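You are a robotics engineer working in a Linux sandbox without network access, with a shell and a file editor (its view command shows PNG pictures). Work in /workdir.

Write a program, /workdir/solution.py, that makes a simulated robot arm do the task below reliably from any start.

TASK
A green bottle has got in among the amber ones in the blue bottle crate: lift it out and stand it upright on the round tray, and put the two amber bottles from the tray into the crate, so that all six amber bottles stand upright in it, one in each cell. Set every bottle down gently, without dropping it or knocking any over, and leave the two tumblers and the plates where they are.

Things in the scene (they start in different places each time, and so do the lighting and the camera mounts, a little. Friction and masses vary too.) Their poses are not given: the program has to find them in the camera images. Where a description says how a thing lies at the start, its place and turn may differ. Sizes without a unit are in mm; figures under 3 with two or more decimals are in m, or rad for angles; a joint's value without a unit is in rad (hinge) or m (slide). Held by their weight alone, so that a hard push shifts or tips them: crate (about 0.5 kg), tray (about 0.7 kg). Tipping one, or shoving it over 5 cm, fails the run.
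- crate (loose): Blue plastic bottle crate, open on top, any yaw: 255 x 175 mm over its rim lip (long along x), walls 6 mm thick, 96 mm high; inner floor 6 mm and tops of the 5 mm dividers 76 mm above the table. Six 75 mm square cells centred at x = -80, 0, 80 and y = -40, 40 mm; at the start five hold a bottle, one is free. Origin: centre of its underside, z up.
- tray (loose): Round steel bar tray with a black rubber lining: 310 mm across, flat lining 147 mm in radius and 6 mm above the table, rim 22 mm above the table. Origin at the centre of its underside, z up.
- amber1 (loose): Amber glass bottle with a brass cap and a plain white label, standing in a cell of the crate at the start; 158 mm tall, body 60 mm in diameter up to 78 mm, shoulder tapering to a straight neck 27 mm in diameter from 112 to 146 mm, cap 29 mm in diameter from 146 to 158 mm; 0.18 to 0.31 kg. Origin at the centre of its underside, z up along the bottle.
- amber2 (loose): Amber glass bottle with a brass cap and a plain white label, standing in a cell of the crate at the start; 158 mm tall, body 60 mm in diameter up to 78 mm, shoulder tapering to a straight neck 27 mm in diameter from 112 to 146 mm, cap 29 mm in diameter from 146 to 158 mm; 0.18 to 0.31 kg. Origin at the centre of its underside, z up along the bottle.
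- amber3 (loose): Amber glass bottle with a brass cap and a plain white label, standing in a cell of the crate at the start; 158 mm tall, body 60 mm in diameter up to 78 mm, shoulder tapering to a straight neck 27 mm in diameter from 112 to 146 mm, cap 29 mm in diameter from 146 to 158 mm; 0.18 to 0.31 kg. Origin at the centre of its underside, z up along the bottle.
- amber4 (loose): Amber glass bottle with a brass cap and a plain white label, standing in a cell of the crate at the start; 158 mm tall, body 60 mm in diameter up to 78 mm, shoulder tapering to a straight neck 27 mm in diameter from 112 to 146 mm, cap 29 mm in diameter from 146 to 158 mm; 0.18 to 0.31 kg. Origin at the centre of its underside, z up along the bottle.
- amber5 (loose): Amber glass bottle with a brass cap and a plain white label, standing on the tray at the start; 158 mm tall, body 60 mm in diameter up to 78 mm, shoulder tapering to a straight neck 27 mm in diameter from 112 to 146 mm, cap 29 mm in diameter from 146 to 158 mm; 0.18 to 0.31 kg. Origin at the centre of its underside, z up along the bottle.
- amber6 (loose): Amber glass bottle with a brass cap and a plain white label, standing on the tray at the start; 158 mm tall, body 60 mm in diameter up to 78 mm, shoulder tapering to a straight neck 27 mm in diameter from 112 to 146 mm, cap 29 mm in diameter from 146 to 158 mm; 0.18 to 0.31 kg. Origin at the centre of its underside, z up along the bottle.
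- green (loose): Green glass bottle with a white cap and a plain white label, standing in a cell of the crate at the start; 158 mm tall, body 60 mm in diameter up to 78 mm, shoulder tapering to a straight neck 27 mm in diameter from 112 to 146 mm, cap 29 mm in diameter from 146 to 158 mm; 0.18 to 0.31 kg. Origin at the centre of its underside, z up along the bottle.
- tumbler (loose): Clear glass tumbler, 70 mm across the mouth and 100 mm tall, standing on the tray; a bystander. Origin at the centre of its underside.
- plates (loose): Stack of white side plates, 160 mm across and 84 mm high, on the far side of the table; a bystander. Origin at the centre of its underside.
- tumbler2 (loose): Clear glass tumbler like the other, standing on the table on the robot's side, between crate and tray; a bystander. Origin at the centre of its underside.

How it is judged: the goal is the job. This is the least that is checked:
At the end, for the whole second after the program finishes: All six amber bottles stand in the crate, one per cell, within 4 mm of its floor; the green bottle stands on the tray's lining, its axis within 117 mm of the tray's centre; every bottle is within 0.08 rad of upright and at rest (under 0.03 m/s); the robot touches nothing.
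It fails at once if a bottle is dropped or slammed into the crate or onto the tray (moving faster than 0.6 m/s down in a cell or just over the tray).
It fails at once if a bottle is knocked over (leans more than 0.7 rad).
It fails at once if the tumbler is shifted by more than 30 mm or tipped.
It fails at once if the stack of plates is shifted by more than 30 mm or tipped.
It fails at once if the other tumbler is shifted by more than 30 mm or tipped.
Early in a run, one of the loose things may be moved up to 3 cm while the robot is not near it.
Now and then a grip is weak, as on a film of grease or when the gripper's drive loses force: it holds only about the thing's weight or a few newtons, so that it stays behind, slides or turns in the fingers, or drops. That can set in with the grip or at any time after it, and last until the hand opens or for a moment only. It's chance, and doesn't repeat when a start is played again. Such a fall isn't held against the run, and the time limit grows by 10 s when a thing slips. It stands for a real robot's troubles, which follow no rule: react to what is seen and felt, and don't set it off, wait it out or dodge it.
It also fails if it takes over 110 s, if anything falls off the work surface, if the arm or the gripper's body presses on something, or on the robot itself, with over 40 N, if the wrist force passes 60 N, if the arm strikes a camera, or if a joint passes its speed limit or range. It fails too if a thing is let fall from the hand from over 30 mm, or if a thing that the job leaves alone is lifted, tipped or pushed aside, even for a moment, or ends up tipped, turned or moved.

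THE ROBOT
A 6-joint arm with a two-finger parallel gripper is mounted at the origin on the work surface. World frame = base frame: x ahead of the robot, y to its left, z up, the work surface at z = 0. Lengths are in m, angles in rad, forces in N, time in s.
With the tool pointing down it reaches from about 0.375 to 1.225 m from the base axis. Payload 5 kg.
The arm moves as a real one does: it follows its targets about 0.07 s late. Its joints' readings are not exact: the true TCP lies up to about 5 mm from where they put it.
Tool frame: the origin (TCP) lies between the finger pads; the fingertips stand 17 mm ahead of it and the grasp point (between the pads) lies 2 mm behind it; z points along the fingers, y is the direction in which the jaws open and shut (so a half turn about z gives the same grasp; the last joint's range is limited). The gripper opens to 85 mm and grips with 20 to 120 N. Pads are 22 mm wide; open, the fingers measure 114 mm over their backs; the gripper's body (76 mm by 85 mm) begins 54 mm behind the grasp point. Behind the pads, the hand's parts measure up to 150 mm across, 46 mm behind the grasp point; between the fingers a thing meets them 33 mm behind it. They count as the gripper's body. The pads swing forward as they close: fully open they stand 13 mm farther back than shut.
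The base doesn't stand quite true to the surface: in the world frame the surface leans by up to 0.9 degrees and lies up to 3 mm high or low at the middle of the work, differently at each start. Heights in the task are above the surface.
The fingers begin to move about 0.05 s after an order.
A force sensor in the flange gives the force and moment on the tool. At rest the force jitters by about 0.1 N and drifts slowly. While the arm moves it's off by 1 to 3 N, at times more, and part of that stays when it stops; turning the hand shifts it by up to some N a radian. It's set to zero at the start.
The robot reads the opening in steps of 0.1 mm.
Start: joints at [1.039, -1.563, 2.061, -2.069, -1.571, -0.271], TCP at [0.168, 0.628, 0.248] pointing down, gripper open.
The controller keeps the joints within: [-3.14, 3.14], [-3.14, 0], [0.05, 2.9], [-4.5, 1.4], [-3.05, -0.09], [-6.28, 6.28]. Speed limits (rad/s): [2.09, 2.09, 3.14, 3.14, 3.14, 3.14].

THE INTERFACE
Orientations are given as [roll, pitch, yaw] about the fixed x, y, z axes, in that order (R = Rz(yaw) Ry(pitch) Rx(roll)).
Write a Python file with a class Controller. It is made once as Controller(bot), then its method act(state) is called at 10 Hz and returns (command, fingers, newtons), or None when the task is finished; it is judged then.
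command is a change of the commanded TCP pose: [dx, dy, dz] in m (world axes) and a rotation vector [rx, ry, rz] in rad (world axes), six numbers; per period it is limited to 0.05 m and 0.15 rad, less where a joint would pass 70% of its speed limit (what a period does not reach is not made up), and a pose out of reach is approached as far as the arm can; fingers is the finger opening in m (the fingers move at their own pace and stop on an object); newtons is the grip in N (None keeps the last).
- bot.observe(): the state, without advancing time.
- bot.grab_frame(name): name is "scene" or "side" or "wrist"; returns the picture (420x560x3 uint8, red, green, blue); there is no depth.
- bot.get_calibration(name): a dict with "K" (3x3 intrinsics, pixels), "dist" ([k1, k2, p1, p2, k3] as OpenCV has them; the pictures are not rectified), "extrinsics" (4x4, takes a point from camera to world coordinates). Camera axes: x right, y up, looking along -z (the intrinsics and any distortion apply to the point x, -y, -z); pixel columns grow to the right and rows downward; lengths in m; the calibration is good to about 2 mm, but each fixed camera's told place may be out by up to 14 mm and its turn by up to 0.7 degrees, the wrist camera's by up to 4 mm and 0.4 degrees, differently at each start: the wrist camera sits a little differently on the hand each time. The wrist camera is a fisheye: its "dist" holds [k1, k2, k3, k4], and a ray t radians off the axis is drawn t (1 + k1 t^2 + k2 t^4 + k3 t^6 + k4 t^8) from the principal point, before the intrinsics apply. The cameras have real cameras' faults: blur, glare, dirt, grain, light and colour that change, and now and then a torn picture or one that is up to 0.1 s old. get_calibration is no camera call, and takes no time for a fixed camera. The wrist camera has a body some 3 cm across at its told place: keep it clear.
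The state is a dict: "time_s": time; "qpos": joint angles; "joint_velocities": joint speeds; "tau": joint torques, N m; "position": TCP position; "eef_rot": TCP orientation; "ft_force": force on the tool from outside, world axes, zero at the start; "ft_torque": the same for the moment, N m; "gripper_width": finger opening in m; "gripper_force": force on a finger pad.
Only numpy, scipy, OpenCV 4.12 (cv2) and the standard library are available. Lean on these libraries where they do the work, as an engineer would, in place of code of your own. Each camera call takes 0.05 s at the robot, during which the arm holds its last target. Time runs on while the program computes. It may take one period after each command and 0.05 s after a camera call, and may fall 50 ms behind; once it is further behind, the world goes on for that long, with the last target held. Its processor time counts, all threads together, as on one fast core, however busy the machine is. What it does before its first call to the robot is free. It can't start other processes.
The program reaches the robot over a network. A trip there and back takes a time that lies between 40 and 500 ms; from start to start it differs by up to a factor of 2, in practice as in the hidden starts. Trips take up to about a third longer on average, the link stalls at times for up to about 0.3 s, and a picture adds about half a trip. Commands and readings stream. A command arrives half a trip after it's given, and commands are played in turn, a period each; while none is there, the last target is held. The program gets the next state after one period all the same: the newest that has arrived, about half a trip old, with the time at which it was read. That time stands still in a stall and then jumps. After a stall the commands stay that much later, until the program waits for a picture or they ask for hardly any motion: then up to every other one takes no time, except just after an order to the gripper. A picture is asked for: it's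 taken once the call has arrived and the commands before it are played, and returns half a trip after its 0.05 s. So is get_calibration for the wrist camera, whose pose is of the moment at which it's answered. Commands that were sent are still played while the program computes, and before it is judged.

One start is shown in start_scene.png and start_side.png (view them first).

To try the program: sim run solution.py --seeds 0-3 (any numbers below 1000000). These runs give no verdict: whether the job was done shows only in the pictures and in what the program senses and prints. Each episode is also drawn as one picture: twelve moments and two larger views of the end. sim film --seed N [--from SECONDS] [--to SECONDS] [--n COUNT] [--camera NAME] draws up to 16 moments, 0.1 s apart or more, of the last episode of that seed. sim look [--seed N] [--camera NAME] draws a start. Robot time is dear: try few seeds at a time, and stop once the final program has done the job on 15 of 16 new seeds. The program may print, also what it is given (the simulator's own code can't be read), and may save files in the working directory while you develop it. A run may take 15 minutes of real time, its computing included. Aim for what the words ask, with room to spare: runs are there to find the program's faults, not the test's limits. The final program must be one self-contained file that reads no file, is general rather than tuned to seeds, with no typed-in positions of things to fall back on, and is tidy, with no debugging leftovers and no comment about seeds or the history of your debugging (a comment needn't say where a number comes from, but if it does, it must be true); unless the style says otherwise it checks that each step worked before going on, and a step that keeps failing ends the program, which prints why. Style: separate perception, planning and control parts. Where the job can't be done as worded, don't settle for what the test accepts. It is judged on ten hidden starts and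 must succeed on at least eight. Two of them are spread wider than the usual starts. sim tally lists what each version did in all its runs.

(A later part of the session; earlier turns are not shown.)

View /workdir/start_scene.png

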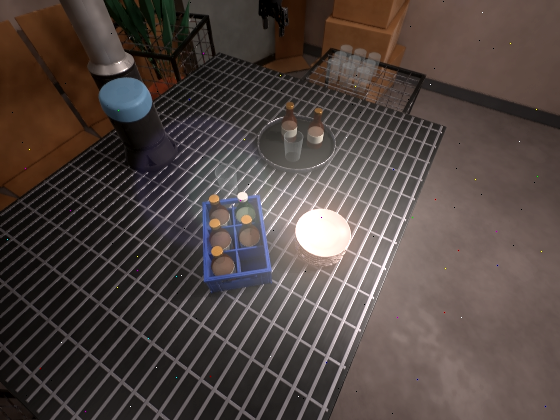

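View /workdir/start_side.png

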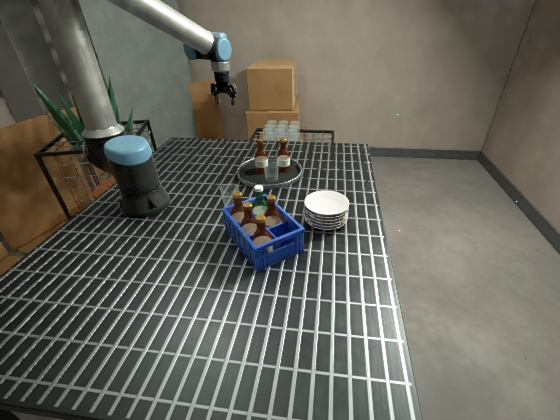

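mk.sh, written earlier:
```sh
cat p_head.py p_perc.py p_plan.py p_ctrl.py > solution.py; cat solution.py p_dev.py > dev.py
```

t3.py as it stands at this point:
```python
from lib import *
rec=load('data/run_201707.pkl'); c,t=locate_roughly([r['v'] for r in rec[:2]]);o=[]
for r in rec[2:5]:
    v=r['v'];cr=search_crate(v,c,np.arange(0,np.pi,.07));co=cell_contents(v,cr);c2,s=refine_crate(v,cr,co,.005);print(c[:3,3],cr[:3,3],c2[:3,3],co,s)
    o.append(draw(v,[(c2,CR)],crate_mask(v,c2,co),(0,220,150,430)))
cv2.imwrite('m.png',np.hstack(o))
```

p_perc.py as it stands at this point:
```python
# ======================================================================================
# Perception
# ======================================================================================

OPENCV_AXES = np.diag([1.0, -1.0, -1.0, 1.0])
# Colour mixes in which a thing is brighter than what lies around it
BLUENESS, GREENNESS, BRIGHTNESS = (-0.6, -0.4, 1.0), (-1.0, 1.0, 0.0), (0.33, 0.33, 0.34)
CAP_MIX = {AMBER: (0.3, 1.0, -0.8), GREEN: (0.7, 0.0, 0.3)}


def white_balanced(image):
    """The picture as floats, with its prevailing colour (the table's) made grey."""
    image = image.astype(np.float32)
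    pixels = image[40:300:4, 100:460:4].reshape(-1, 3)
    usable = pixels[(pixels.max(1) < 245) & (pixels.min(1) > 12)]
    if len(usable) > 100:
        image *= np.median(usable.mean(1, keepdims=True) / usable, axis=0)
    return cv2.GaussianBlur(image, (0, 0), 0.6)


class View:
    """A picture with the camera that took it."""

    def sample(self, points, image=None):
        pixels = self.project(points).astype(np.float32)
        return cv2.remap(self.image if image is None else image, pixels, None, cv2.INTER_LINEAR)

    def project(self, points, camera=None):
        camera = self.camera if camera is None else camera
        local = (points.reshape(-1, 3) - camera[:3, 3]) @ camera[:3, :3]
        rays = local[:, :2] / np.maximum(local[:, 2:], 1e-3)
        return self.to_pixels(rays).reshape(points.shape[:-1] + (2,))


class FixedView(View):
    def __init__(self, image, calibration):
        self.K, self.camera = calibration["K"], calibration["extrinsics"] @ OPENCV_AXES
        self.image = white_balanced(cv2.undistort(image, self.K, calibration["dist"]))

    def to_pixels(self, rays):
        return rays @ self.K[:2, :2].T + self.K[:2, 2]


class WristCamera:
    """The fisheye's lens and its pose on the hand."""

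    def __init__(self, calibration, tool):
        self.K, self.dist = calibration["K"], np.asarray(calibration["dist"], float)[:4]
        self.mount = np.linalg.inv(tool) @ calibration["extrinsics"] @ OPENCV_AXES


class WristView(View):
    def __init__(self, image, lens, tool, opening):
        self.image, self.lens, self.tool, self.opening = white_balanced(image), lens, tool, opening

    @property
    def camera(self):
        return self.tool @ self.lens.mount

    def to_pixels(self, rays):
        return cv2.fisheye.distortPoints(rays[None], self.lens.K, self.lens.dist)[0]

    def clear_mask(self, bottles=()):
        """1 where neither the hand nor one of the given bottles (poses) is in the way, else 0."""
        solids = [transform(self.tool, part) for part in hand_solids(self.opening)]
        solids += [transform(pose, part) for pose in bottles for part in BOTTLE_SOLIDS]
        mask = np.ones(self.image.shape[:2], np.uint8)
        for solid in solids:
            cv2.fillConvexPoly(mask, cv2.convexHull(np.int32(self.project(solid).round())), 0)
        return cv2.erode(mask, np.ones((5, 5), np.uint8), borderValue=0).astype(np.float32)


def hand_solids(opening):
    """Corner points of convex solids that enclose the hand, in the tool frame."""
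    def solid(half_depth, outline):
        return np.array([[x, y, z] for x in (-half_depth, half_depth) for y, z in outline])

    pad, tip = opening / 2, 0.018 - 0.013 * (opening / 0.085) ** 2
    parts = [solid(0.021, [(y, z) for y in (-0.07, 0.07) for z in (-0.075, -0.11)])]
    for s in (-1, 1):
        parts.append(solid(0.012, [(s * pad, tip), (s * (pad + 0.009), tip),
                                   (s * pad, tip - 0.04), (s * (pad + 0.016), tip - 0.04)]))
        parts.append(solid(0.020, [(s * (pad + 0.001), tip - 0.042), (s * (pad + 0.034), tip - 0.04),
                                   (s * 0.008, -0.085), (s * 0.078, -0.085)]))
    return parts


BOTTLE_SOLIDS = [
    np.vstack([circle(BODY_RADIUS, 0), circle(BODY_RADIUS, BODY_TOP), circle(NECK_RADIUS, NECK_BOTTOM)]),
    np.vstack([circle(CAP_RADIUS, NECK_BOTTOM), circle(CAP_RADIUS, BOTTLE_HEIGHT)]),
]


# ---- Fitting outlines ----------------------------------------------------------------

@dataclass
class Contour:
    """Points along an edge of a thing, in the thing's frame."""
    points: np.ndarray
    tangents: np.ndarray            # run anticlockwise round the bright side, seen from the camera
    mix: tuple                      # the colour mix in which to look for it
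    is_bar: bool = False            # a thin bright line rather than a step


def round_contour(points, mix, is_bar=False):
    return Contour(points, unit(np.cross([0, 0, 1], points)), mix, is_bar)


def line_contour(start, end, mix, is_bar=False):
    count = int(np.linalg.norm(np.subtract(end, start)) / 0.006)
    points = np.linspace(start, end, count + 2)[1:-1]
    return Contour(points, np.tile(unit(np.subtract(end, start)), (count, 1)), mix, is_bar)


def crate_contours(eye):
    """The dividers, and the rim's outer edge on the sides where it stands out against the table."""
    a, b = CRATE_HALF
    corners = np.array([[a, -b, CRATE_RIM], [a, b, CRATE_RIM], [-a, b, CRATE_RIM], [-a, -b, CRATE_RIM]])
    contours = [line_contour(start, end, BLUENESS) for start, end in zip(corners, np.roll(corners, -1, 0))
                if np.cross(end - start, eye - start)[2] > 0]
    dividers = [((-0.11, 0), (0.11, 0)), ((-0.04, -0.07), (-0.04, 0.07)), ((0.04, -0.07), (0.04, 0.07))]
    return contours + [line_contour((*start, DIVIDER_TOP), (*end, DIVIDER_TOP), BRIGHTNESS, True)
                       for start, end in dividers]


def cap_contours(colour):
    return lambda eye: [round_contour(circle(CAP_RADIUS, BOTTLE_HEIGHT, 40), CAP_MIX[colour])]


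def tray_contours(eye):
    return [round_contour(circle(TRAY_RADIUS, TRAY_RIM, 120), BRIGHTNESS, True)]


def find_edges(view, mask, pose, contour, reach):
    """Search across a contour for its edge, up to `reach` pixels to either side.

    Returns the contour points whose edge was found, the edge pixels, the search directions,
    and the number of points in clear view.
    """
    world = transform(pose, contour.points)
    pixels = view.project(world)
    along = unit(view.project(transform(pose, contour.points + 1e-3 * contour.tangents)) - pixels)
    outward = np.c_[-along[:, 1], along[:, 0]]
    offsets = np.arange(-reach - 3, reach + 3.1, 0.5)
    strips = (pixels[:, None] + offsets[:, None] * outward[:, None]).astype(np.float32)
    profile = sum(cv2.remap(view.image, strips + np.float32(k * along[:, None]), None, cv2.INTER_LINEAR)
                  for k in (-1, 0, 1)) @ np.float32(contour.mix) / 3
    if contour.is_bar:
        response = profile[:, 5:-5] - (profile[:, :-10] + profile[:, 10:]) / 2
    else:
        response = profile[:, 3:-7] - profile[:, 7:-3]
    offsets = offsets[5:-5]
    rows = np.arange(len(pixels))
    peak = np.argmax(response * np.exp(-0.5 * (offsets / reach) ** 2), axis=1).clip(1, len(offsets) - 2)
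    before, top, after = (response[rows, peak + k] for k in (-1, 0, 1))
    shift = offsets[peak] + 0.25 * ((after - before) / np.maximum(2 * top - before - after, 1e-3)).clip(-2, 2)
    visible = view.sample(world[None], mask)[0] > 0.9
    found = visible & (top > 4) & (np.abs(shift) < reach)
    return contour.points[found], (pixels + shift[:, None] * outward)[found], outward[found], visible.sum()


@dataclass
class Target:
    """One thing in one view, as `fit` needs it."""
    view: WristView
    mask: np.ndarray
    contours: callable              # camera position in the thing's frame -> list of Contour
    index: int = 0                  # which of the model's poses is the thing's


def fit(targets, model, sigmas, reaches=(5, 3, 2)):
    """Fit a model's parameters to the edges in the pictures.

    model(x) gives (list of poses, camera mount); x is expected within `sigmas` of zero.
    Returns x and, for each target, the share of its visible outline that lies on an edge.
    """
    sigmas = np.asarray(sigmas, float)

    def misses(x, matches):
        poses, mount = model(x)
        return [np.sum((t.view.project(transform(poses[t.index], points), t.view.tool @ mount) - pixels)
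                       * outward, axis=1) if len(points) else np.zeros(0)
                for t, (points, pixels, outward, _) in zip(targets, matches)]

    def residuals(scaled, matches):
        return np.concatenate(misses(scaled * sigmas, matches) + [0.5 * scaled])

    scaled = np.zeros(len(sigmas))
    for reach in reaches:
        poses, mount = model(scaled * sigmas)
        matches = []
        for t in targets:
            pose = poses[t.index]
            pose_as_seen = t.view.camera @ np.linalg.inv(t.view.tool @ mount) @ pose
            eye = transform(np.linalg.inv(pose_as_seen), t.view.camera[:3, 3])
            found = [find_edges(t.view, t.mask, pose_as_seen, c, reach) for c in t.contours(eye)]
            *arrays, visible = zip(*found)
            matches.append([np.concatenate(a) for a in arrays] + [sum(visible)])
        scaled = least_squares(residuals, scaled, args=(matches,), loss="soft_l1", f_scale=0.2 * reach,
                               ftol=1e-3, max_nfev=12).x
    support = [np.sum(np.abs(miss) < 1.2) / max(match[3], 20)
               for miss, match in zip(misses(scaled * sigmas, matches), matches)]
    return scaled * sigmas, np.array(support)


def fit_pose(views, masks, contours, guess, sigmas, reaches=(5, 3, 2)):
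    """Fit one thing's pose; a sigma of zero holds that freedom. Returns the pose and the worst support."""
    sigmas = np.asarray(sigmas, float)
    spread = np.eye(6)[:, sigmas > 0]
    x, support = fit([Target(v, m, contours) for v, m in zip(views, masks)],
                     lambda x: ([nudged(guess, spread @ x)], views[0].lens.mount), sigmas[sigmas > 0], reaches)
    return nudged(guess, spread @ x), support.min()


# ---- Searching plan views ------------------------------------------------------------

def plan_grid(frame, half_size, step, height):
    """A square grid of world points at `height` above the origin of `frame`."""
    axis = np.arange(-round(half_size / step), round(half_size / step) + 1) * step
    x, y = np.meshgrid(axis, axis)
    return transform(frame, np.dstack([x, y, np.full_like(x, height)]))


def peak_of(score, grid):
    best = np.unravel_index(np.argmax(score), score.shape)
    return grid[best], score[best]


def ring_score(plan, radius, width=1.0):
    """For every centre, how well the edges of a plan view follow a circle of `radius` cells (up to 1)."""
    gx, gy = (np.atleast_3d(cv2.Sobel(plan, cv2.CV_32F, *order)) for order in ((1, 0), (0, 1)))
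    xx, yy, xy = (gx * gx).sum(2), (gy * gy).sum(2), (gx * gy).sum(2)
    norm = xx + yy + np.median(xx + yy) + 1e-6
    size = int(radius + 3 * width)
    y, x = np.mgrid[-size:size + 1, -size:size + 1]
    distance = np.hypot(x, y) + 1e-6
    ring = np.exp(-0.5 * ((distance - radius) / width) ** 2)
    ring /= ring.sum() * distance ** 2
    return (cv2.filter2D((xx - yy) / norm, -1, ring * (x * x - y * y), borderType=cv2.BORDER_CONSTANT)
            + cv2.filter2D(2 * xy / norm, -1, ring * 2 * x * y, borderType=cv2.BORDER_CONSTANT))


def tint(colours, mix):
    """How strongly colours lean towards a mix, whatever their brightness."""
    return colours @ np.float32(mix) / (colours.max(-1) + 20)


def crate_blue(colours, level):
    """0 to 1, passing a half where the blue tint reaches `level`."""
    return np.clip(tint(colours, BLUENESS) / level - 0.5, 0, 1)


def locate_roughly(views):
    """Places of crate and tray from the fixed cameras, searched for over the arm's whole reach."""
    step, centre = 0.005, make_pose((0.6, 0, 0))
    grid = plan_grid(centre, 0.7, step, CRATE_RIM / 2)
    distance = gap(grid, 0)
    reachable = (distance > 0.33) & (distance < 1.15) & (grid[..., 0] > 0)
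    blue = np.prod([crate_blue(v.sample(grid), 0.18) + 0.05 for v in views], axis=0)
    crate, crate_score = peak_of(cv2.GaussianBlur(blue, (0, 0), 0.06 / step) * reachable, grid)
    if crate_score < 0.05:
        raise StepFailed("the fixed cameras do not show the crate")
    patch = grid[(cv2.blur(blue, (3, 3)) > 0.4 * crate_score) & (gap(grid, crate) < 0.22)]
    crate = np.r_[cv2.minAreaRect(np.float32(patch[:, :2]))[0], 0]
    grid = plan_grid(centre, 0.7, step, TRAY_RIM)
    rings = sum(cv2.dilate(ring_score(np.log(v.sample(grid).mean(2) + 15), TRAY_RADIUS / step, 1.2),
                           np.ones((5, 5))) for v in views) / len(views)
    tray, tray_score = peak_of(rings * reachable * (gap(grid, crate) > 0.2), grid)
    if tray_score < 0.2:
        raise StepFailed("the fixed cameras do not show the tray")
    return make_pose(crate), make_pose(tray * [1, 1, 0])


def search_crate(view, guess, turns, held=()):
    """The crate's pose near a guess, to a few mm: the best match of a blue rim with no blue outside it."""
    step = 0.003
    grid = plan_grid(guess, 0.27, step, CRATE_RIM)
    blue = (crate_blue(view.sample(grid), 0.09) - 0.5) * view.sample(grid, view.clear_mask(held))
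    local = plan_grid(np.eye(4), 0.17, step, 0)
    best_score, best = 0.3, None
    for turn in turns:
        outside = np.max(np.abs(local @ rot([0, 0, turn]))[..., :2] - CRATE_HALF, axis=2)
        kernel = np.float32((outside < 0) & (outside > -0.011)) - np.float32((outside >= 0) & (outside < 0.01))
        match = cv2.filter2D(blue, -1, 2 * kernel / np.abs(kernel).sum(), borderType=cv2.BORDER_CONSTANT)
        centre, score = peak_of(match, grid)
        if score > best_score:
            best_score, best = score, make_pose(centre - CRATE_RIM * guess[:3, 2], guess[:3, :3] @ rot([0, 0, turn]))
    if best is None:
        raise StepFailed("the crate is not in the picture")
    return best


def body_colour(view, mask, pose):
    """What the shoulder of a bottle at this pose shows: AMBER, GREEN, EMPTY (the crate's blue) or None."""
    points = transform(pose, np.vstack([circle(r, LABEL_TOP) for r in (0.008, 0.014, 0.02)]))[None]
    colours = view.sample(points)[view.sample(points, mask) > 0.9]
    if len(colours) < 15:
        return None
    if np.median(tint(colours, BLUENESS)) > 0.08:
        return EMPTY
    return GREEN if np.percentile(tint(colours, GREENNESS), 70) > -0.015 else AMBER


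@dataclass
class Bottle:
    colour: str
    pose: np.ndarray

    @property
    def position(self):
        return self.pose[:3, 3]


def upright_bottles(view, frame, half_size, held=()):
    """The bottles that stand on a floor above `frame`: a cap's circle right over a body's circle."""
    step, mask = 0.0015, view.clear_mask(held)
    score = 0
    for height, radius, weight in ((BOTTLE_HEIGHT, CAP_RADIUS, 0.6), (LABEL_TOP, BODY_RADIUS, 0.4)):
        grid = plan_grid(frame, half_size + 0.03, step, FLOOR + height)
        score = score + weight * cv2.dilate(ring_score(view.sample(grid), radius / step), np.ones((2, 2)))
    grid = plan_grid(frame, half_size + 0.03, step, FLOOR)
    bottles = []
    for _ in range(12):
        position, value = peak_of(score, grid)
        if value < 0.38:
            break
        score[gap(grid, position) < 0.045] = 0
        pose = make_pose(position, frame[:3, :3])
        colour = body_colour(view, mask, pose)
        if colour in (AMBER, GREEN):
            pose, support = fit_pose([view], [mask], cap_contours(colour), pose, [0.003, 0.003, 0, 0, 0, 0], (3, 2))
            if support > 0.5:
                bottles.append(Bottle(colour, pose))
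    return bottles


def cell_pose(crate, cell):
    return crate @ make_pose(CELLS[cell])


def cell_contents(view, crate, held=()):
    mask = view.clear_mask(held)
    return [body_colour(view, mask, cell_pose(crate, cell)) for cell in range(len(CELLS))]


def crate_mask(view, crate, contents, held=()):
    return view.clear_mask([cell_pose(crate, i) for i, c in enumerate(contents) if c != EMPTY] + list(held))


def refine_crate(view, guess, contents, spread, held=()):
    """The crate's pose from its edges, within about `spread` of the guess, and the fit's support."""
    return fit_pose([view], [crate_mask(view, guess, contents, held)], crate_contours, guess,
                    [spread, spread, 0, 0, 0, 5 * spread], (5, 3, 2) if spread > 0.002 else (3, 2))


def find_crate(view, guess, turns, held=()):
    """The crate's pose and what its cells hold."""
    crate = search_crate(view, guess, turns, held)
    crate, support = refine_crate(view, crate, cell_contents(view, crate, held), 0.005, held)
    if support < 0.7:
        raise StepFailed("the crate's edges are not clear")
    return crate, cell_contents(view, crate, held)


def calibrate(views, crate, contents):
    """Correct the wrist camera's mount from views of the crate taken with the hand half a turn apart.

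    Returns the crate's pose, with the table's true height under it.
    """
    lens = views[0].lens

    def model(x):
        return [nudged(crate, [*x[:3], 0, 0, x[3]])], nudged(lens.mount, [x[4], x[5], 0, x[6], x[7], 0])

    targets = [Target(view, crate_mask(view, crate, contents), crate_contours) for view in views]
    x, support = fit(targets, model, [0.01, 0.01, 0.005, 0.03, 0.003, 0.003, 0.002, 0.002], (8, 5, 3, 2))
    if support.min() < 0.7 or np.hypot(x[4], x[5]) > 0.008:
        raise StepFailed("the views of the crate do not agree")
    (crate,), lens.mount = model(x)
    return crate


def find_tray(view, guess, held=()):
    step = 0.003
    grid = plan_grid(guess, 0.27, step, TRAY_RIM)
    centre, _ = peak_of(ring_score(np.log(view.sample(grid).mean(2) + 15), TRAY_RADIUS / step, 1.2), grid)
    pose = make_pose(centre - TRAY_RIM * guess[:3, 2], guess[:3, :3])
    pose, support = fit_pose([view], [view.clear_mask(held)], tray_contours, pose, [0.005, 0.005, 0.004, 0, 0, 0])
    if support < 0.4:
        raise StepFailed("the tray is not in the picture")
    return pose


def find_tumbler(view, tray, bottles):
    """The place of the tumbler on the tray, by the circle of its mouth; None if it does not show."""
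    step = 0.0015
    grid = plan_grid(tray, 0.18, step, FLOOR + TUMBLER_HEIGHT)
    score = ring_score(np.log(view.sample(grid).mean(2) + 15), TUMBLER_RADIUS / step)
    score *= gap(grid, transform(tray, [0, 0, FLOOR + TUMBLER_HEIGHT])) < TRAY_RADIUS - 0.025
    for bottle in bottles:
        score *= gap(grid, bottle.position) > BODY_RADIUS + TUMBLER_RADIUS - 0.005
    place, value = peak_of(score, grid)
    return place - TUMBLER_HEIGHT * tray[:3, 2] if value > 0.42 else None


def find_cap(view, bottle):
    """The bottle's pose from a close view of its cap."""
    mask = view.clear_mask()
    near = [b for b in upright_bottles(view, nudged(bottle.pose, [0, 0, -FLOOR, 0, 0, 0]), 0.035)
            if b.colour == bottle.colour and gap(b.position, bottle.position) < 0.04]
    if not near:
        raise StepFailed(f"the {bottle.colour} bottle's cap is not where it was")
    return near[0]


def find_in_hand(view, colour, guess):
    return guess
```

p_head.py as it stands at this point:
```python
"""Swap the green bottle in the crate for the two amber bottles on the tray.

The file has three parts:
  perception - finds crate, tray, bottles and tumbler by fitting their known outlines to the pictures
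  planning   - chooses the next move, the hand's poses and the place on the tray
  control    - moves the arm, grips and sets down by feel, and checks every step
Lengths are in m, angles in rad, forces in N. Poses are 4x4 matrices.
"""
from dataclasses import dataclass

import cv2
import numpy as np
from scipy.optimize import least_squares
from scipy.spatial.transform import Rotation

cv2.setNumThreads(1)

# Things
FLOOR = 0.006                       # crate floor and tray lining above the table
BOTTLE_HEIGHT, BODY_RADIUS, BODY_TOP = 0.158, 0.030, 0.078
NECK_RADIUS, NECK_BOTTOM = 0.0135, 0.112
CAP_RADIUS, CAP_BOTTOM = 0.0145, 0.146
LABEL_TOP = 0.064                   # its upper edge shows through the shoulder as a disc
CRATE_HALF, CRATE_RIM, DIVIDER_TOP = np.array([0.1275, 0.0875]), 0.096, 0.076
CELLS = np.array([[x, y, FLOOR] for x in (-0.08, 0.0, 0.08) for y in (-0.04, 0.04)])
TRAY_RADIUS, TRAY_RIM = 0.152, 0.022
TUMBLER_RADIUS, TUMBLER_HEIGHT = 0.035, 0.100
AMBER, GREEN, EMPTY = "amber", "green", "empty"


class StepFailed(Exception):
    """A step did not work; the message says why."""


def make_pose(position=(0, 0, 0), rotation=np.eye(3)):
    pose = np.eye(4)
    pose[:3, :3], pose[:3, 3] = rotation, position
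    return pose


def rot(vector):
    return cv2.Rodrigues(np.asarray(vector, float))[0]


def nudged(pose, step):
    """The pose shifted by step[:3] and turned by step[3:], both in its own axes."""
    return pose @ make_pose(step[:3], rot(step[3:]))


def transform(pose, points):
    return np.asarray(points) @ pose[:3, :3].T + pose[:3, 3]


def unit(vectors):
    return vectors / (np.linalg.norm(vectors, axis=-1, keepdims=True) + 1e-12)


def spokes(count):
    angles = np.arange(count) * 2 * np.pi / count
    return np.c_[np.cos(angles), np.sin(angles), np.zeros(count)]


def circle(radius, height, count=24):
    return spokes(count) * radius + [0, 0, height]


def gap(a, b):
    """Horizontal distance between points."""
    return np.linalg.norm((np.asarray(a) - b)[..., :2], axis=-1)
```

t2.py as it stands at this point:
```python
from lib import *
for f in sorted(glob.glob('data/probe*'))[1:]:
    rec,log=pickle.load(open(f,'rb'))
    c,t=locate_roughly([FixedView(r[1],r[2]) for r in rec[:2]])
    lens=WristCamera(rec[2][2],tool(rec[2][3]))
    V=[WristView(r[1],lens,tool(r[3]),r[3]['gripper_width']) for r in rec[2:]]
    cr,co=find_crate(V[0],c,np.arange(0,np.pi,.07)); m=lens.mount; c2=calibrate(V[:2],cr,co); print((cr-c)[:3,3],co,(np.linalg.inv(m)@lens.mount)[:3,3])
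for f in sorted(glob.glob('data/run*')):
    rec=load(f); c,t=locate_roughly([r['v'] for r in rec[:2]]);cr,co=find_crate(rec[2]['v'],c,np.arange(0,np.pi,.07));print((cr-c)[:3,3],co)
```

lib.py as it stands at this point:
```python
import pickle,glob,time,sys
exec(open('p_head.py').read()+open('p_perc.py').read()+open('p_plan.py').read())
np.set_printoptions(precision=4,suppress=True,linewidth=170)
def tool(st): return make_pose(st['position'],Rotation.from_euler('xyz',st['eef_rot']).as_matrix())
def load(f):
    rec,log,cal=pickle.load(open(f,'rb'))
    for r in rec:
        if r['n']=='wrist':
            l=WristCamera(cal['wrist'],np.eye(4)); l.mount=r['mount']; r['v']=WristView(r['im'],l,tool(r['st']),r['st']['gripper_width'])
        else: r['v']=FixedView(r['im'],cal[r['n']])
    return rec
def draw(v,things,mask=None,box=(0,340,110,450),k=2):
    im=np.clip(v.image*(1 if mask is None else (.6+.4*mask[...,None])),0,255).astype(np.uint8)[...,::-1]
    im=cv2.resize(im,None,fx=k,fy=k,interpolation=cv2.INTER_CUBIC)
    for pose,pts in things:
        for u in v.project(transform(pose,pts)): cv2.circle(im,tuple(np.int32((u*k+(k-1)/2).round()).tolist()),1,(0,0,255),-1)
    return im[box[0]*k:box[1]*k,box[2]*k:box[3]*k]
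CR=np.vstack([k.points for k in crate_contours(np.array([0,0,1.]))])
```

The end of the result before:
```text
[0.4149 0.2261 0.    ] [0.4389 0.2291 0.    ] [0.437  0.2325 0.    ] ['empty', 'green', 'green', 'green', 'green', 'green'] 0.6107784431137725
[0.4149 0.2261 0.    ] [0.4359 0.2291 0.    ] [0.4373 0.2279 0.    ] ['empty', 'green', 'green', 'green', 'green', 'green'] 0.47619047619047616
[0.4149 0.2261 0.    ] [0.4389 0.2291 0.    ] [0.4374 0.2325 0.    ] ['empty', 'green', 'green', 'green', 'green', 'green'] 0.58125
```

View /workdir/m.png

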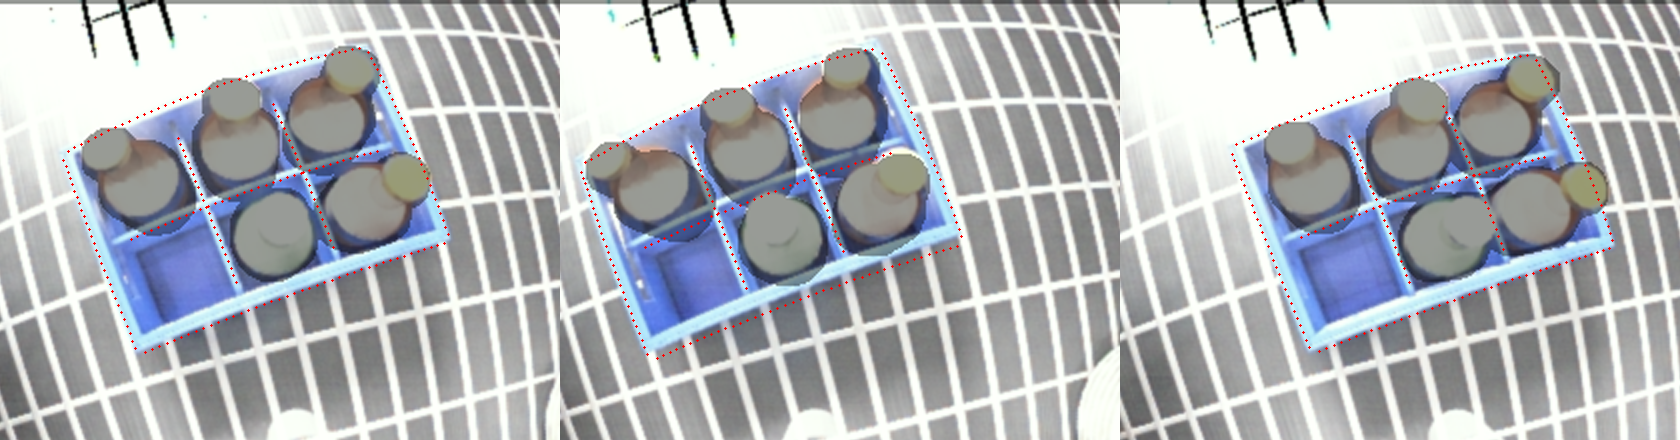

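```bash
cd /workdir; cat > t3.py <<'E'
from lib import *
rec=load('data/run_201707.pkl'); c,t=locate_roughly([r['v'] for r in rec[:2]]);o=[]
r=rec[2];v=r['v'];cr=search_crate(v,c,np.arange(0,np.pi,.07));co=cell_contents(v,cr)
c2,s=fit_pose([v],[crate_mask(v,cr,co)],crate_contours,cr,[.005,.005,.005,0,0,.03],(7,5,3,2));print(c2[:3,3],s)
print(r['im'][172:182,260].T, r['im'][130,192:210].T)
v.image=r['im'].astype(np.float32);a=draw(v,[(c2,CR)],None,(10,190,170,390),4)
v.image=np.repeat((v.image@np.float32(BLUENESS))[...,None]*2+60,3,2);b=draw(v,[(c2,CR)],None,(10,190,170,390),4)
cv2.imwrite('m.png',np.hstack([a,b]))
E
python3 t3.py
```

View /workdir/m.png

```text
[ 0.4425  0.2327 -0.0103] 0.7070063694267515
[[110 111 113 121 150 175 215 215 224 224]
 [109 111 113 121 151 176 214 212 220 221]
 [117 120 124 133 158 178 215 215 225 226]] [[189 186 190 188 185 176 175 209 209 180 178 183 185 183 130 115 126 110]
 [187 183 186 184 181 177 184 231 242 221 224 231 232 230 173 153 157 136]
 [193 189 192 190 191 193 208 255 255 247 250 255 255 255 239 232 238 212]]
```

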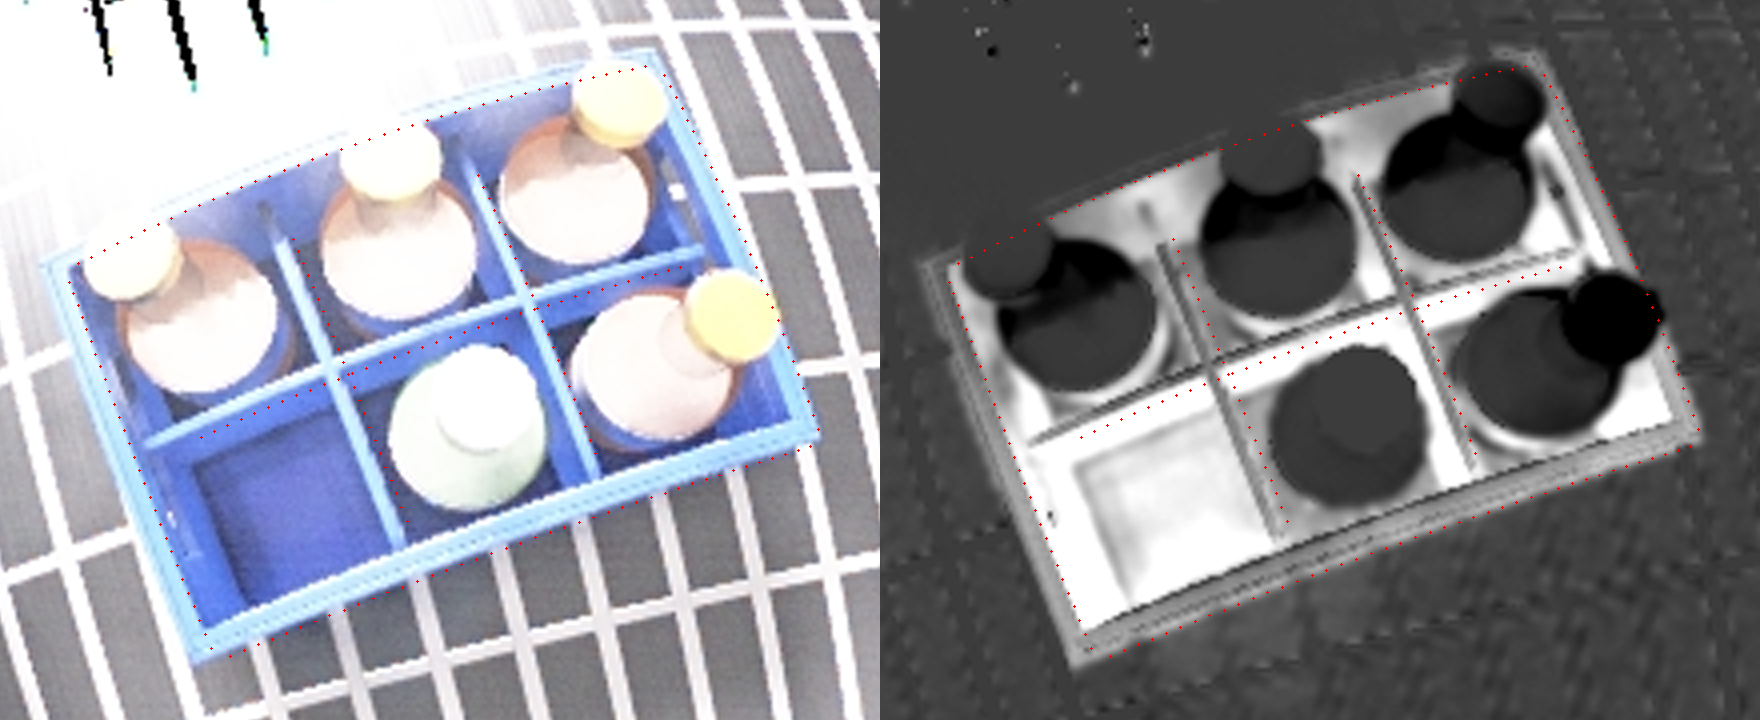

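```bash
cd /workdir; python3 - <<'E'
s=open('p_perc.py').read()
s=s.replace('''        image *= np.median(usable.mean(1, keepdims=True) / usable, axis=0)
''','''        gains = np.median(usable.mean(1, keepdims=True) / usable, axis=0)
        image = np.minimum(image * gains, 255 * gains.min())    # burnt-out white stays white
''')
a=s.index("def crate_contours");b=s.index("def cap_contours")
s=s[:a]+'''def crate_contours(eye, reach):
    """The dividers and, once the search is too narrow to mix them up, the rim's two edges."""
    dividers = [((-0.11, 0), (0.11, 0)), ((-0.04, -0.07), (-0.04, 0.07)), ((0.04, -0.07), (0.04, 0.07))]
    contours = [line_contour((*start, DIVIDER_TOP), (*end, DIVIDER_TOP), BRIGHTNESS, True)
                for start, end in dividers]
    if reach <= 3:
        signs = np.array([[1, -1], [1, 1], [-1, 1], [-1, -1], [1, -1]])
        outer, inner = (np.c_[signs * (CRATE_HALF - inset), np.full(5, CRATE_RIM)] for inset in (0, RIM_WIDTH))
        for side in range(4):
            contours.append(line_contour(inner[side + 1], inner[side], BRIGHTNESS))
            if np.cross(outer[side + 1] - outer[side], eye - outer[side])[2] > 0:   # seen against the table
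                contours.append(line_contour(outer[side], outer[side + 1], BLUENESS))
    return contours


'''+s[b:]
s=s.replace("return lambda eye: [","return lambda eye, reach: [").replace("def tray_contours(eye)","def tray_contours(eye, reach)").replace("t.contours(eye)","t.contours(eye, reach)")
s=s.replace("# camera position in the thing's frame -> list of Contour","# (camera position in the thing's frame, reach) -> list of Contour")
s=s.replace("(5, 3, 2) if spread > 0.002 else (3, 2))","(7, 4, 3, 2) if spread > 0.002 else (3, 2))")
s=s.replace("BLUENESS, GREENNESS, BRIGHTNESS = (-0.6, -0.4, 1.0), (-1.0, 1.0, 0.0),","BLUENESS, WARMTH, BRIGHTNESS = (-0.7, -0.3, 1.0), (1.0, -0.7, -0.3),")
s=s.replace('''    return GREEN if np.percentile(tint(colours, GREENNESS), 70) > -0.015 else AMBER''','''    cap = view.sample(transform(pose, circle(0.006, BOTTLE_HEIGHT, 12))[None])[0]
    warmth = np.mean(tint(np.vstack([colours, cap]), WARMTH))
    COL.append(warmth)
    return AMBER if warmth > 0.015 else GREEN''')
s+="COL=[]\n"
open('p_perc.py','w').write(s)
s=open('p_head.py').read()
s=s.replace("CRATE_HALF, CRATE_RIM, DIVIDER_TOP = np.array([0.1275, 0.0875]), 0.096, 0.076","CRATE_HALF, CRATE_RIM, RIM_WIDTH, DIVIDER_TOP = np.array([0.1275, 0.0875]), 0.096, 0.010, 0.076")
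open('p_head.py','w').write(s)
E
sed -i 's/np.array(\[0,0,1.\]))/np.array([0,0,1.]),2)/' lib.py
cat > t2.py <<'E'
from lib import *
def one(v,c):
    cr=search_crate(v,c,np.arange(0,np.pi,.07)); c2,s=refine_crate(v,cr,cell_contents(v,cr),.005); COL.clear(); co=cell_contents(v,c2)
    c3,s3=fit_pose([v],[crate_mask(v,c2,co)],crate_contours,c2,[.005,.005,.005,0,0,.03],(3,2))
    print((c2-cr)[:2,3]*1000,c3[:3,3],round(s,2),round(s3,2),''.join((x or '?')[0] for x in co),np.sort(COL).round(3)); return c2,co
for f in sorted(glob.glob('data/probe*')):
    rec,log=pickle.load(open(f,'rb'))
    c,t=locate_roughly([FixedView(r[1],r[2]) for r in rec[:2]])
    lens=WristCamera(rec[2][2],tool(rec[2][3]))
    V=[WristView(r[1],lens,tool(r[3]),r[3]['gripper_width']) for r in rec[2:]]
    if len(V)==6: one(V[1],c);one(V[2],c);continue
    one(V[0],c);cr,co=one(V[1],c); m=lens.mount; c2=calibrate(V[:2],cr,co); print('   cal',c2[:3,3],(np.linalg.inv(m)@lens.mount)[:3,3])
for f in sorted(glob.glob('data/run*')):
    rec=load(f); c,t=locate_roughly([r['v'] for r in rec[:2]]);[one(r['v'],c) for r in rec[2:4]]
E
python3 t2.py
```

```text
[-10.6032  -0.5747] [0.4346 0.2385 0.008 ] 0.66 0.87 eagaaa [-0.009  0.047  0.049  0.05   0.05 ]
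[ 1.9632 -2.0974] [0.4486 0.2399 0.0057] 0.66 0.89 ??gaaa [0.002 0.036 0.041 0.062]
[-1.3703 -0.4299] [0.5361 0.2816 0.0018] 0.83 0.82 egaaaa [0.001 0.085 0.108 0.132 0.154]
[1.054  3.3189] [0.5353 0.2881 0.0016] 0.96 0.87 egaaaa [0.005 0.049 0.059 0.079 0.083]
   cal [0.5357 0.2848 0.0008] [-0.0002 -0.0036  0.    ]
[-0.5358 -0.4894] [ 0.5236  0.2067 -0.0004] 0.89 0.89 eagaaa [-0.017  0.139  0.16   0.162  0.164]
[2.5148 2.4155] [ 0.5266  0.2066 -0.0003] 0.92 0.93 eagaaa [-0.036  0.107  0.113  0.125  0.129]
   cal [ 0.5251  0.2066 -0.0003] [0.0008 0.0003 0.    ]
[-2.1215 -0.0542] [ 0.5299 -0.3166 -0.0018] 0.87 0.87 aagaae [-0.018  0.17   0.184  0.187  0.226]
[1.0632 0.8941] [ 0.5331 -0.3153 -0.0025] 0.98 0.99 aagaae [-0.011  0.15   0.151  0.157  0.16 ]
   cal [ 0.5315 -0.316  -0.0024] [ 0.0008 -0.0008  0.    ]
[2.8485 0.0858] [ 0.6002 -0.1602 -0.0004] 0.83 0.83 aaaage [0.003 0.195 0.21  0.216 0.26 ]
[2.2161 1.7847] [ 0.6084 -0.1555  0.0002] 0.88 0.9 aaaage [-0.007  0.175  0.187  0.189  0.221]
   cal [ 0.6043 -0.1578 -0.0008] [ 0.0029 -0.0025 -0.    ]
[-2.107   1.9796] [0.5103 0.2359 0.0067] 0.65 0.95 eaaaga [-0.015  0.117  0.132  0.155  0.175]
[-3.8396  0.6492] [0.5109 0.2375 0.0063] 0.91 1.0 eaaaga [-0.017  0.118  0.138  0.147  0.199]
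   cal [0.5106 0.2367 0.0063] [-0.0001 -0.0008 -0.    ]
[-1.3121  1.242 ] [ 0.5483 -0.2548 -0.0055] 0.76 0.91 egaaaa [-0.001  0.144  0.145  0.191  0.197]
[-2.1828  4.0792] [ 0.5479 -0.2601 -0.006 ] 0.79 0.87 egaaaa [-0.003  0.131  0.136  0.14   0.149]
   cal [ 0.5481 -0.2575 -0.005 ] [-0.0002  0.0022  0.    ]
[0.023 2.403] [ 0.5909 -0.2302  0.0002] 0.92 0.92 eaagaa [-0.012  0.132  0.132  0.134  0.142]
[0.8221 1.7991] [ 0.5947 -0.2278  0.0005] 0.97 0.97 eaagaa [-0.018  0.116  0.123  0.123  0.159]
   cal [ 0.5928 -0.229   0.0003] [ 0.0018 -0.0001  0.    ]
[-1.0875  5.8091] [0.4365 0.2344 0.0046] 0.65 0.83 eagaaa [-0.003  0.02   0.023  0.024  0.027]
[-1.2807  6.8567] [0.4363 0.2351 0.0057] 0.71 0.92 eagaaa [-0.005  0.025  0.026  0.027  0.029]
[2.2109 0.7106] [ 0.6004 -0.1589 -0.0017] 0.93 0.95 aaaage [-0.005  0.196  0.199  0.207  0.224]
[ 2.3734 -0.4888] [ 0.6063 -0.1543  0.0004] 0.89 0.89 aaaage [-0.004  0.185  0.192  0.244  0.246]
```

```bash
cd /workdir; python3 - <<'E'
s=open('p_perc.py').read()
a=s.index("def body_colour");b=s.index("@dataclass\nclass Bottle")
s=s[:a]+'''def body_colour(view, mask, pose):
    """What shows where a bottle at this pose would be: AMBER, GREEN, EMPTY (the crate's blue) or None."""
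    def colours_at(rings):
        points = transform(pose, np.vstack([circle(*ring) for ring in rings]))[None]
        return view.sample(points)[view.sample(points, mask) > 0.9]

    disc = colours_at([(0.008, LABEL_TOP), (0.014, LABEL_TOP), (0.02, LABEL_TOP)])
    if len(disc) < 15:
        return None
    if np.median(tint(disc, BLUENESS)) > 0.08:
        return EMPTY
    colours = np.vstack([disc, colours_at([(0.025, BODY_TOP), (0.018, 0.095), (0.01, 0.125), (0.008, 0.155)])])
    colours = colours[(tint(colours, BLUENESS) < 0.05) & (colours.min(1) < 0.92 * view.image.max())]
    warmth = np.median(tint(colours, WARMTH)) if len(colours) >= 10 else 0.0
    COL.append(warmth)
    return AMBER if warmth > 0.025 else GREEN


'''+s[b:]
s=s.replace("[spread, spread, 0, 0, 0, 5 * spread]","[spread, spread, spread / 2, 0, 0, 5 * spread]").replace("support < 0.7","support < 0.6").replace("support.min() < 0.7","support.min() < 0.6")
open('p_perc.py','w').write(s)
E
python3 t2.py;cat > t3.py <<'E'
from lib import *
rec,log=pickle.load(open(sorted(glob.glob('data/probe*'))[0],'rb'))
c,t=locate_roughly([FixedView(r[1],r[2]) for r in rec[:2]])
lens=WristCamera(rec[2][2],tool(rec[2][3]));o=[]
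for v in [WristView(r[1],lens,tool(r[3]),r[3]['gripper_width']) for r in rec[3:5]]:
    c2,co=find_crate(v,c,np.arange(0,np.pi,.07));o.append(draw(v,[(c2,CR)],None,(150,330,170,390),4))
cv2.imwrite('m.png',np.hstack(o))
E
python3 t3.py
```

View /workdir/m.png

```text
[-7.7698 -1.0842] [0.4347 0.2386 0.0081] 0.87 0.88 eagaaa [-0.047  0.056  0.07   0.088  0.134]
[ 2.9197 -2.6745] [0.4489 0.24   0.0057] 0.89 0.87 ??gaaa [-0.027  0.059  0.078  0.095]
[-1.162  -0.7018] [0.5361 0.2815 0.0018] 0.81 0.82 egaaaa [0.004 0.094 0.115 0.127 0.155]
[1.0842 2.8448] [0.5353 0.2881 0.0016] 0.87 0.87 egaaaa [0.006 0.057 0.068 0.084 0.089]
   cal [0.5357 0.2848 0.0008] [-0.0002 -0.0036  0.    ]
[-0.5463 -0.4744] [ 0.5236  0.2067 -0.0004] 0.89 0.89 eagaaa [-0.06   0.128  0.151  0.172  0.176]
[2.5059 2.4463] [ 0.5266  0.2066 -0.0003] 0.92 0.93 eagaaa [-0.057  0.11   0.12   0.125  0.135]
   cal [ 0.5251  0.2066 -0.0003] [0.0008 0.0003 0.    ]
[-2.0999  0.1036] [ 0.5299 -0.3166 -0.0019] 0.87 0.87 aagaae [-0.038  0.163  0.206  0.213  0.251]
[1.0769 1.3268] [ 0.5331 -0.3153 -0.0025] 0.99 0.99 aagaae [-0.028  0.15   0.158  0.172  0.178]
   cal [ 0.5315 -0.316  -0.0024] [ 0.0008 -0.0007  0.    ]
[2.9431 0.0906] [ 0.6002 -0.1601 -0.0004] 0.83 0.83 aaaage [-0.003  0.177  0.196  0.221  0.288]
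[2.1561 1.7159] [ 0.6084 -0.1555  0.0002] 0.87 0.9 aaaage [-0.01   0.157  0.174  0.191  0.204]
   cal [ 0.6043 -0.1578 -0.0008] [ 0.0029 -0.0025  0.    ]
[-1.6548  1.9219] [0.5103 0.2359 0.0066] 0.95 0.96 eaaaga [-0.021  0.121  0.136  0.153  0.195]
[-3.8969  0.4361] [0.5109 0.2375 0.0063] 1.0 1.0 eaaaga [-0.026  0.133  0.138  0.143  0.226]
   cal [0.5106 0.2367 0.0063] [-0.0001 -0.0007  0.    ]
[-1.1347  1.093 ] [ 0.5483 -0.2548 -0.0055] 0.92 0.92 egaaaa [0.008 0.135 0.139 0.228 0.228]
[-1.4389  4.8236] [ 0.5479 -0.2601 -0.0059] 0.86 0.87 egaaaa [0.003 0.125 0.126 0.131 0.134]
   cal [ 0.5481 -0.2574 -0.005 ] [-0.0001  0.0023  0.    ]
[0.0173 2.3881] [ 0.5909 -0.2302  0.0002] 0.92 0.92 eaagaa [-0.026  0.13   0.137  0.139  0.14 ]
[0.8301 1.7514] [ 0.5947 -0.2278  0.0006] 0.97 0.97 eaagaa [-0.021  0.126  0.13   0.144  0.161]
   cal [ 0.5928 -0.229   0.0003] [ 0.0018 -0.0001  0.    ]
[-1.0862  4.6795] [0.4365 0.2344 0.0046] 0.87 0.86 eagaaa [-0.029  0.058  0.092  0.103  0.116]
[-1.2828  5.4296] [0.4363 0.235  0.0057] 0.88 0.92 eagaaa [-0.031  0.042  0.113  0.115  0.125]
[2.4898 0.9244] [ 0.6004 -0.1589 -0.0017] 0.96 0.96 aaaage [-0.008  0.19   0.196  0.201  0.205]
[ 2.3542 -0.4882] [ 0.6063 -0.1543  0.0004] 0.89 0.89 aaaage [0.005 0.172 0.177 0.247 0.278]
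```

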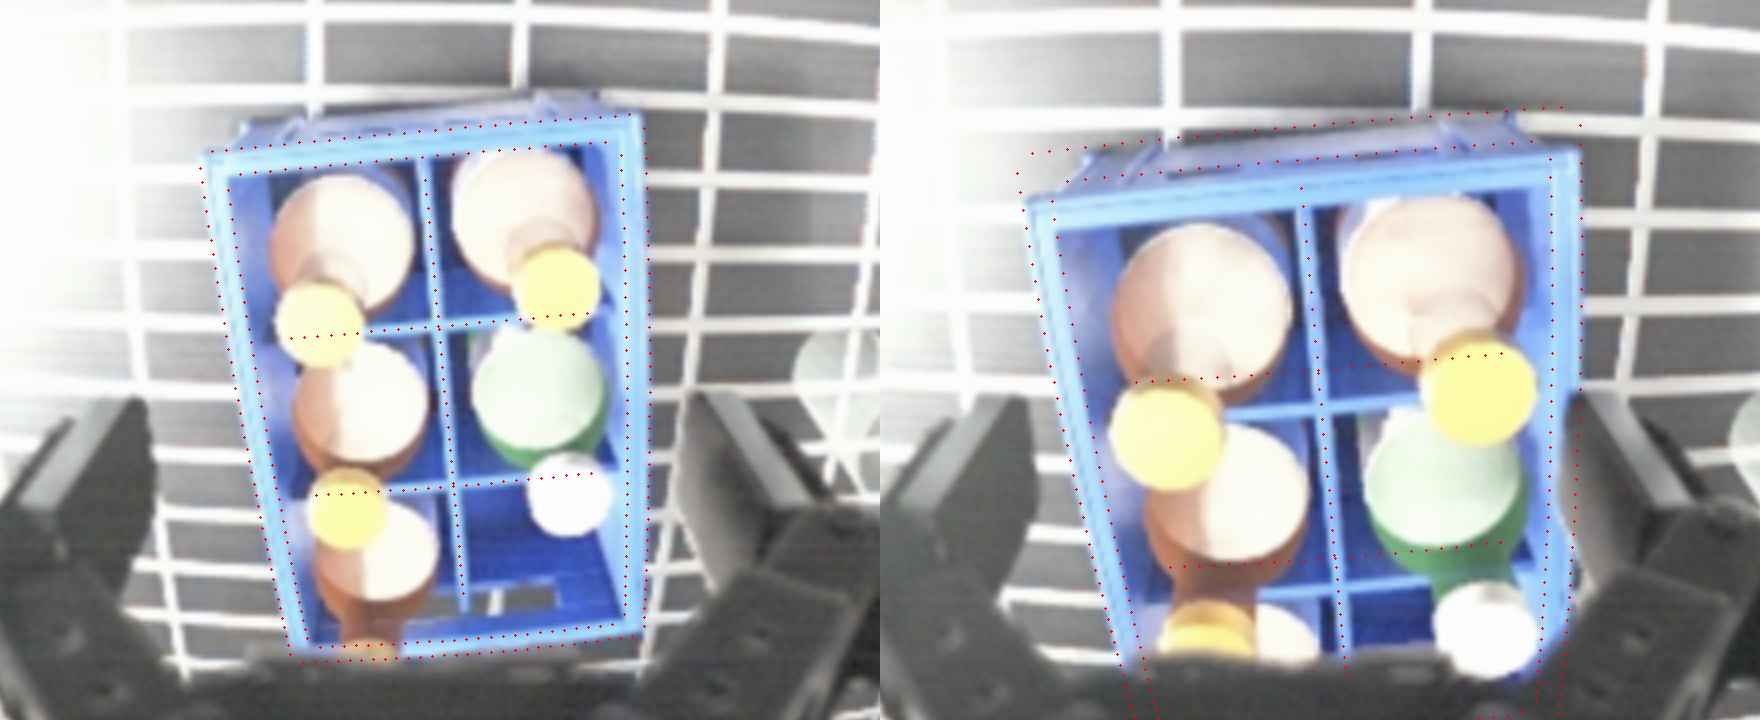

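```bash
cd /workdir; python3 - <<'E'
s=open('p_perc.py').read()
s=s.replace("outward[found], visible.sum()","outward[found], outward[visible]").replace("and the number of points in clear view.","and the search directions of all points in clear view.")
s=s.replace('''            *arrays, visible = zip(*found)
            matches.append([np.concatenate(a) for a in arrays] + [sum(visible)])''','''            matches.append([np.concatenate(arrays) for arrays in zip(*found)])''')
s=s.replace('''    support = [np.sum(np.abs(miss) < 1.2) / max(match[3], 20)
               for miss, match in zip(misses(scaled * sigmas, matches), matches)]''','''    ways = spokes(16)[:8, :2].T
    support = [np.min(np.sum((outward[np.abs(miss) < 1.2] @ ways) ** 2, axis=0)
                      / np.maximum(np.sum((visible @ ways) ** 2, axis=0), 8))
               for miss, (_, _, outward, visible) in zip(misses(scaled * sigmas, matches), matches)]''')
s=s.replace("the share of its visible outline that lies on an edge.","its support: the share of its visible outline that lies on an edge,\n    in the direction in which that share is least.")
s=s.replace("support < 0.6","support < 0.55").replace("support.min() < 0.6","support.min() < 0.55")
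open('p_perc.py','w').write(s)
E
python3 t2.py | cut -c1-70; sh mk.sh; sim run dev.py --seeds 0,2,3,5,7
```

```text
[-7.7698 -1.0842] [0.4347 0.2386 0.0081] 0.85 0.86 eagaaa [-0.047  0.0
[ 2.9197 -2.6745] [0.4489 0.24   0.0057] 0.62 0.49 ??gaaa [-0.027  0.0
[-1.162  -0.7018] [0.5361 0.2815 0.0018] 0.79 0.79 egaaaa [0.004 0.094
[1.0842 2.8448] [0.5353 0.2881 0.0016] 0.79 0.79 egaaaa [0.006 0.057 0
   cal [0.5357 0.2848 0.0008] [-0.0002 -0.0036  0.    ]
[-0.5463 -0.4744] [ 0.5236  0.2067 -0.0004] 0.87 0.87 eagaaa [-0.06   
[2.5059 2.4463] [ 0.5266  0.2066 -0.0003] 0.82 0.83 eagaaa [-0.057  0.
   cal [ 0.5251  0.2066 -0.0003] [0.0008 0.0003 0.    ]
[-2.0999  0.1036] [ 0.5299 -0.3166 -0.0019] 0.81 0.81 aagaae [-0.038  
[1.0769 1.3268] [ 0.5331 -0.3153 -0.0025] 0.98 0.98 aagaae [-0.028  0.
   cal [ 0.5315 -0.316  -0.0024] [ 0.0008 -0.0007  0.    ]
[2.9431 0.0906] [ 0.6002 -0.1601 -0.0004] 0.79 0.8 aaaage [-0.003  0.1
[2.1561 1.7159] [ 0.6084 -0.1555  0.0002] 0.81 0.84 aaaage [-0.01   0.
   cal [ 0.6043 -0.1578 -0.0008] [ 0.0029 -0.0025  0.    ]
[-1.6548  1.9219] [0.5103 0.2359 0.0066] 0.87 0.88 eaaaga [-0.021  0.1
[-3.8969  0.4361] [0.5109 0.2375 0.0063] 1.0 1.0 eaaaga [-0.026  0.133
   cal [0.5106 0.2367 0.0063] [-0.0001 -0.0007  0.    ]
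[-1.1347  1.093 ] [ 0.5483 -0.2548 -0.0055] 0.87 0.87 egaaaa [0.008 0.
[-1.4389  4.8236] [ 0.5479 -0.2601 -0.0059] 0.84 0.84 egaaaa [0.003 0.
   cal [ 0.5481 -0.2574 -0.005 ] [-0.0001  0.0023  0.    ]
[0.0173 2.3881] [ 0.5909 -0.2302  0.0002] 0.86 0.85 eaagaa [-0.026  0.
[0.8301 1.7514] [ 0.5947 -0.2278  0.0006] 0.97 0.97 eaagaa [-0.021  0.
   cal [ 0.5928 -0.229   0.0003] [ 0.0018 -0.0001  0.    ]
[-1.0862  4.6795] [0.4365 0.2344 0.0046] 0.79 0.76 eagaaa [-0.029  0.0
[-1.2828  5.4296] [0.4363 0.235  0.0057] 0.72 0.82 eagaaa [-0.031  0.0
[2.4898 0.9244] [ 0.6004 -0.1589 -0.0017] 0.91 0.91 aaaage [-0.008  0.
[ 2.3542 -0.4882] [ 0.6063 -0.1543  0.0004] 0.81 0.82 aaaage [0.005 0.
seed 0: ran (30.37 s, 0.47 s of it while the program computed)
  peaks (forces smoothed over 0.04 s; joint_speed as a share of its limit): {'wrist_N': 18.19, 'joint_speed': 0.5}
  printed:
    low refit [-0.5717  0.5693 -0.861 ] 0.8444152857858676
    touch -0.7600215803133803
    Giving up: the green bottle's cap is not where it was
    /workdir/data/run_204453.pkl
seed 2: ran (65.25 s, 0.84 s of it while the program computed)
  peaks (forces smoothed over 0.04 s; joint_speed as a share of its limit): {'wrist_N': 22.45, 'joint_speed': 0.48}
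  printed:
    low refit [ 1.6532 -0.3931 -0.4704] 0.8948214264571331
    touch 0.6869569777711304
    touch -0.2721337048923189
    low refit [ 1.0749 -1.0839 -0.3585] 0.8871364908332747
    touch -0.4426017616750155
     63.8 s  done: six amber bottles in the crate, the green one on the tray
    /workdir/data/run_204735.pkl
seed 3: ran (59.76 s, 0.78 s of it while the program computed)
  peaks (forces smoothed over 0.04 s; joint_speed as a share of its limit): {'wrist_N': 15.35, 'joint_speed': 0.47}
  printed:
    low refit [0.0541 0.1541 0.3479] 0.9182479856165695
    touch 2.0966021785286393
    touch -1.0284779582903358
    low refit [ 0.6651 -0.0082 -0.3667] 0.8704347751615567
    touch 4.552094702226728
     58.3 s  done: six amber bottles in the crate, the green one on the tray
    /workdir/data/run_204718.pkl
seed 5: ran (59.11 s, 0.73 s of it while the program computed)
  peaks (forces smoothed over 0.04 s; joint_speed as a share of its limit): {'wrist_N': 17.16, 'joint_speed': 0.48}
  printed:
    low refit [ 2.089   0.126  -0.1049] 0.9731215952967055
    touch 1.5299292569446177
    touch 2.527731044397602
    low refit [ 2.2818 -0.5517  0.5594] 1.0
    touch -0.6256284880504781
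     57.7 s  done: six amber bottles in the crate, the green one on the tray
    /workdir/data/run_204725.pkl
seed 7: ran (59.86 s, 0.56 s of it while the program computed)
  peaks (forces smoothed over 0.04 s; joint_speed as a share of its limit): {'wrist_N': 14.18, 'joint_speed': 0.47}
  printed:
    low refit [1.0081 0.6164 0.7412] 1.0
    touch -1.0591209609576158
    touch 1.0339678271197306
    low refit [0.7023 0.3933 0.6683] 0.8908615178737291
    touch 0.6547573042098576
     58.4 s  done: six amber bottles in the crate, the green one on the tray
    /workdir/data/run_204989.pkl
seed 0 drawn, picture: /workdir/pics/film_15_0.png
seed 2 drawn, picture: /workdir/pics/film_15_2.png
seed 3 drawn, picture: /workdir/pics/film_15_3.png
seed 5 drawn, picture: /workdir/pics/film_15_5.png
seed 7 drawn, picture: /workdir/pics/film_15_7.png
5 run
```

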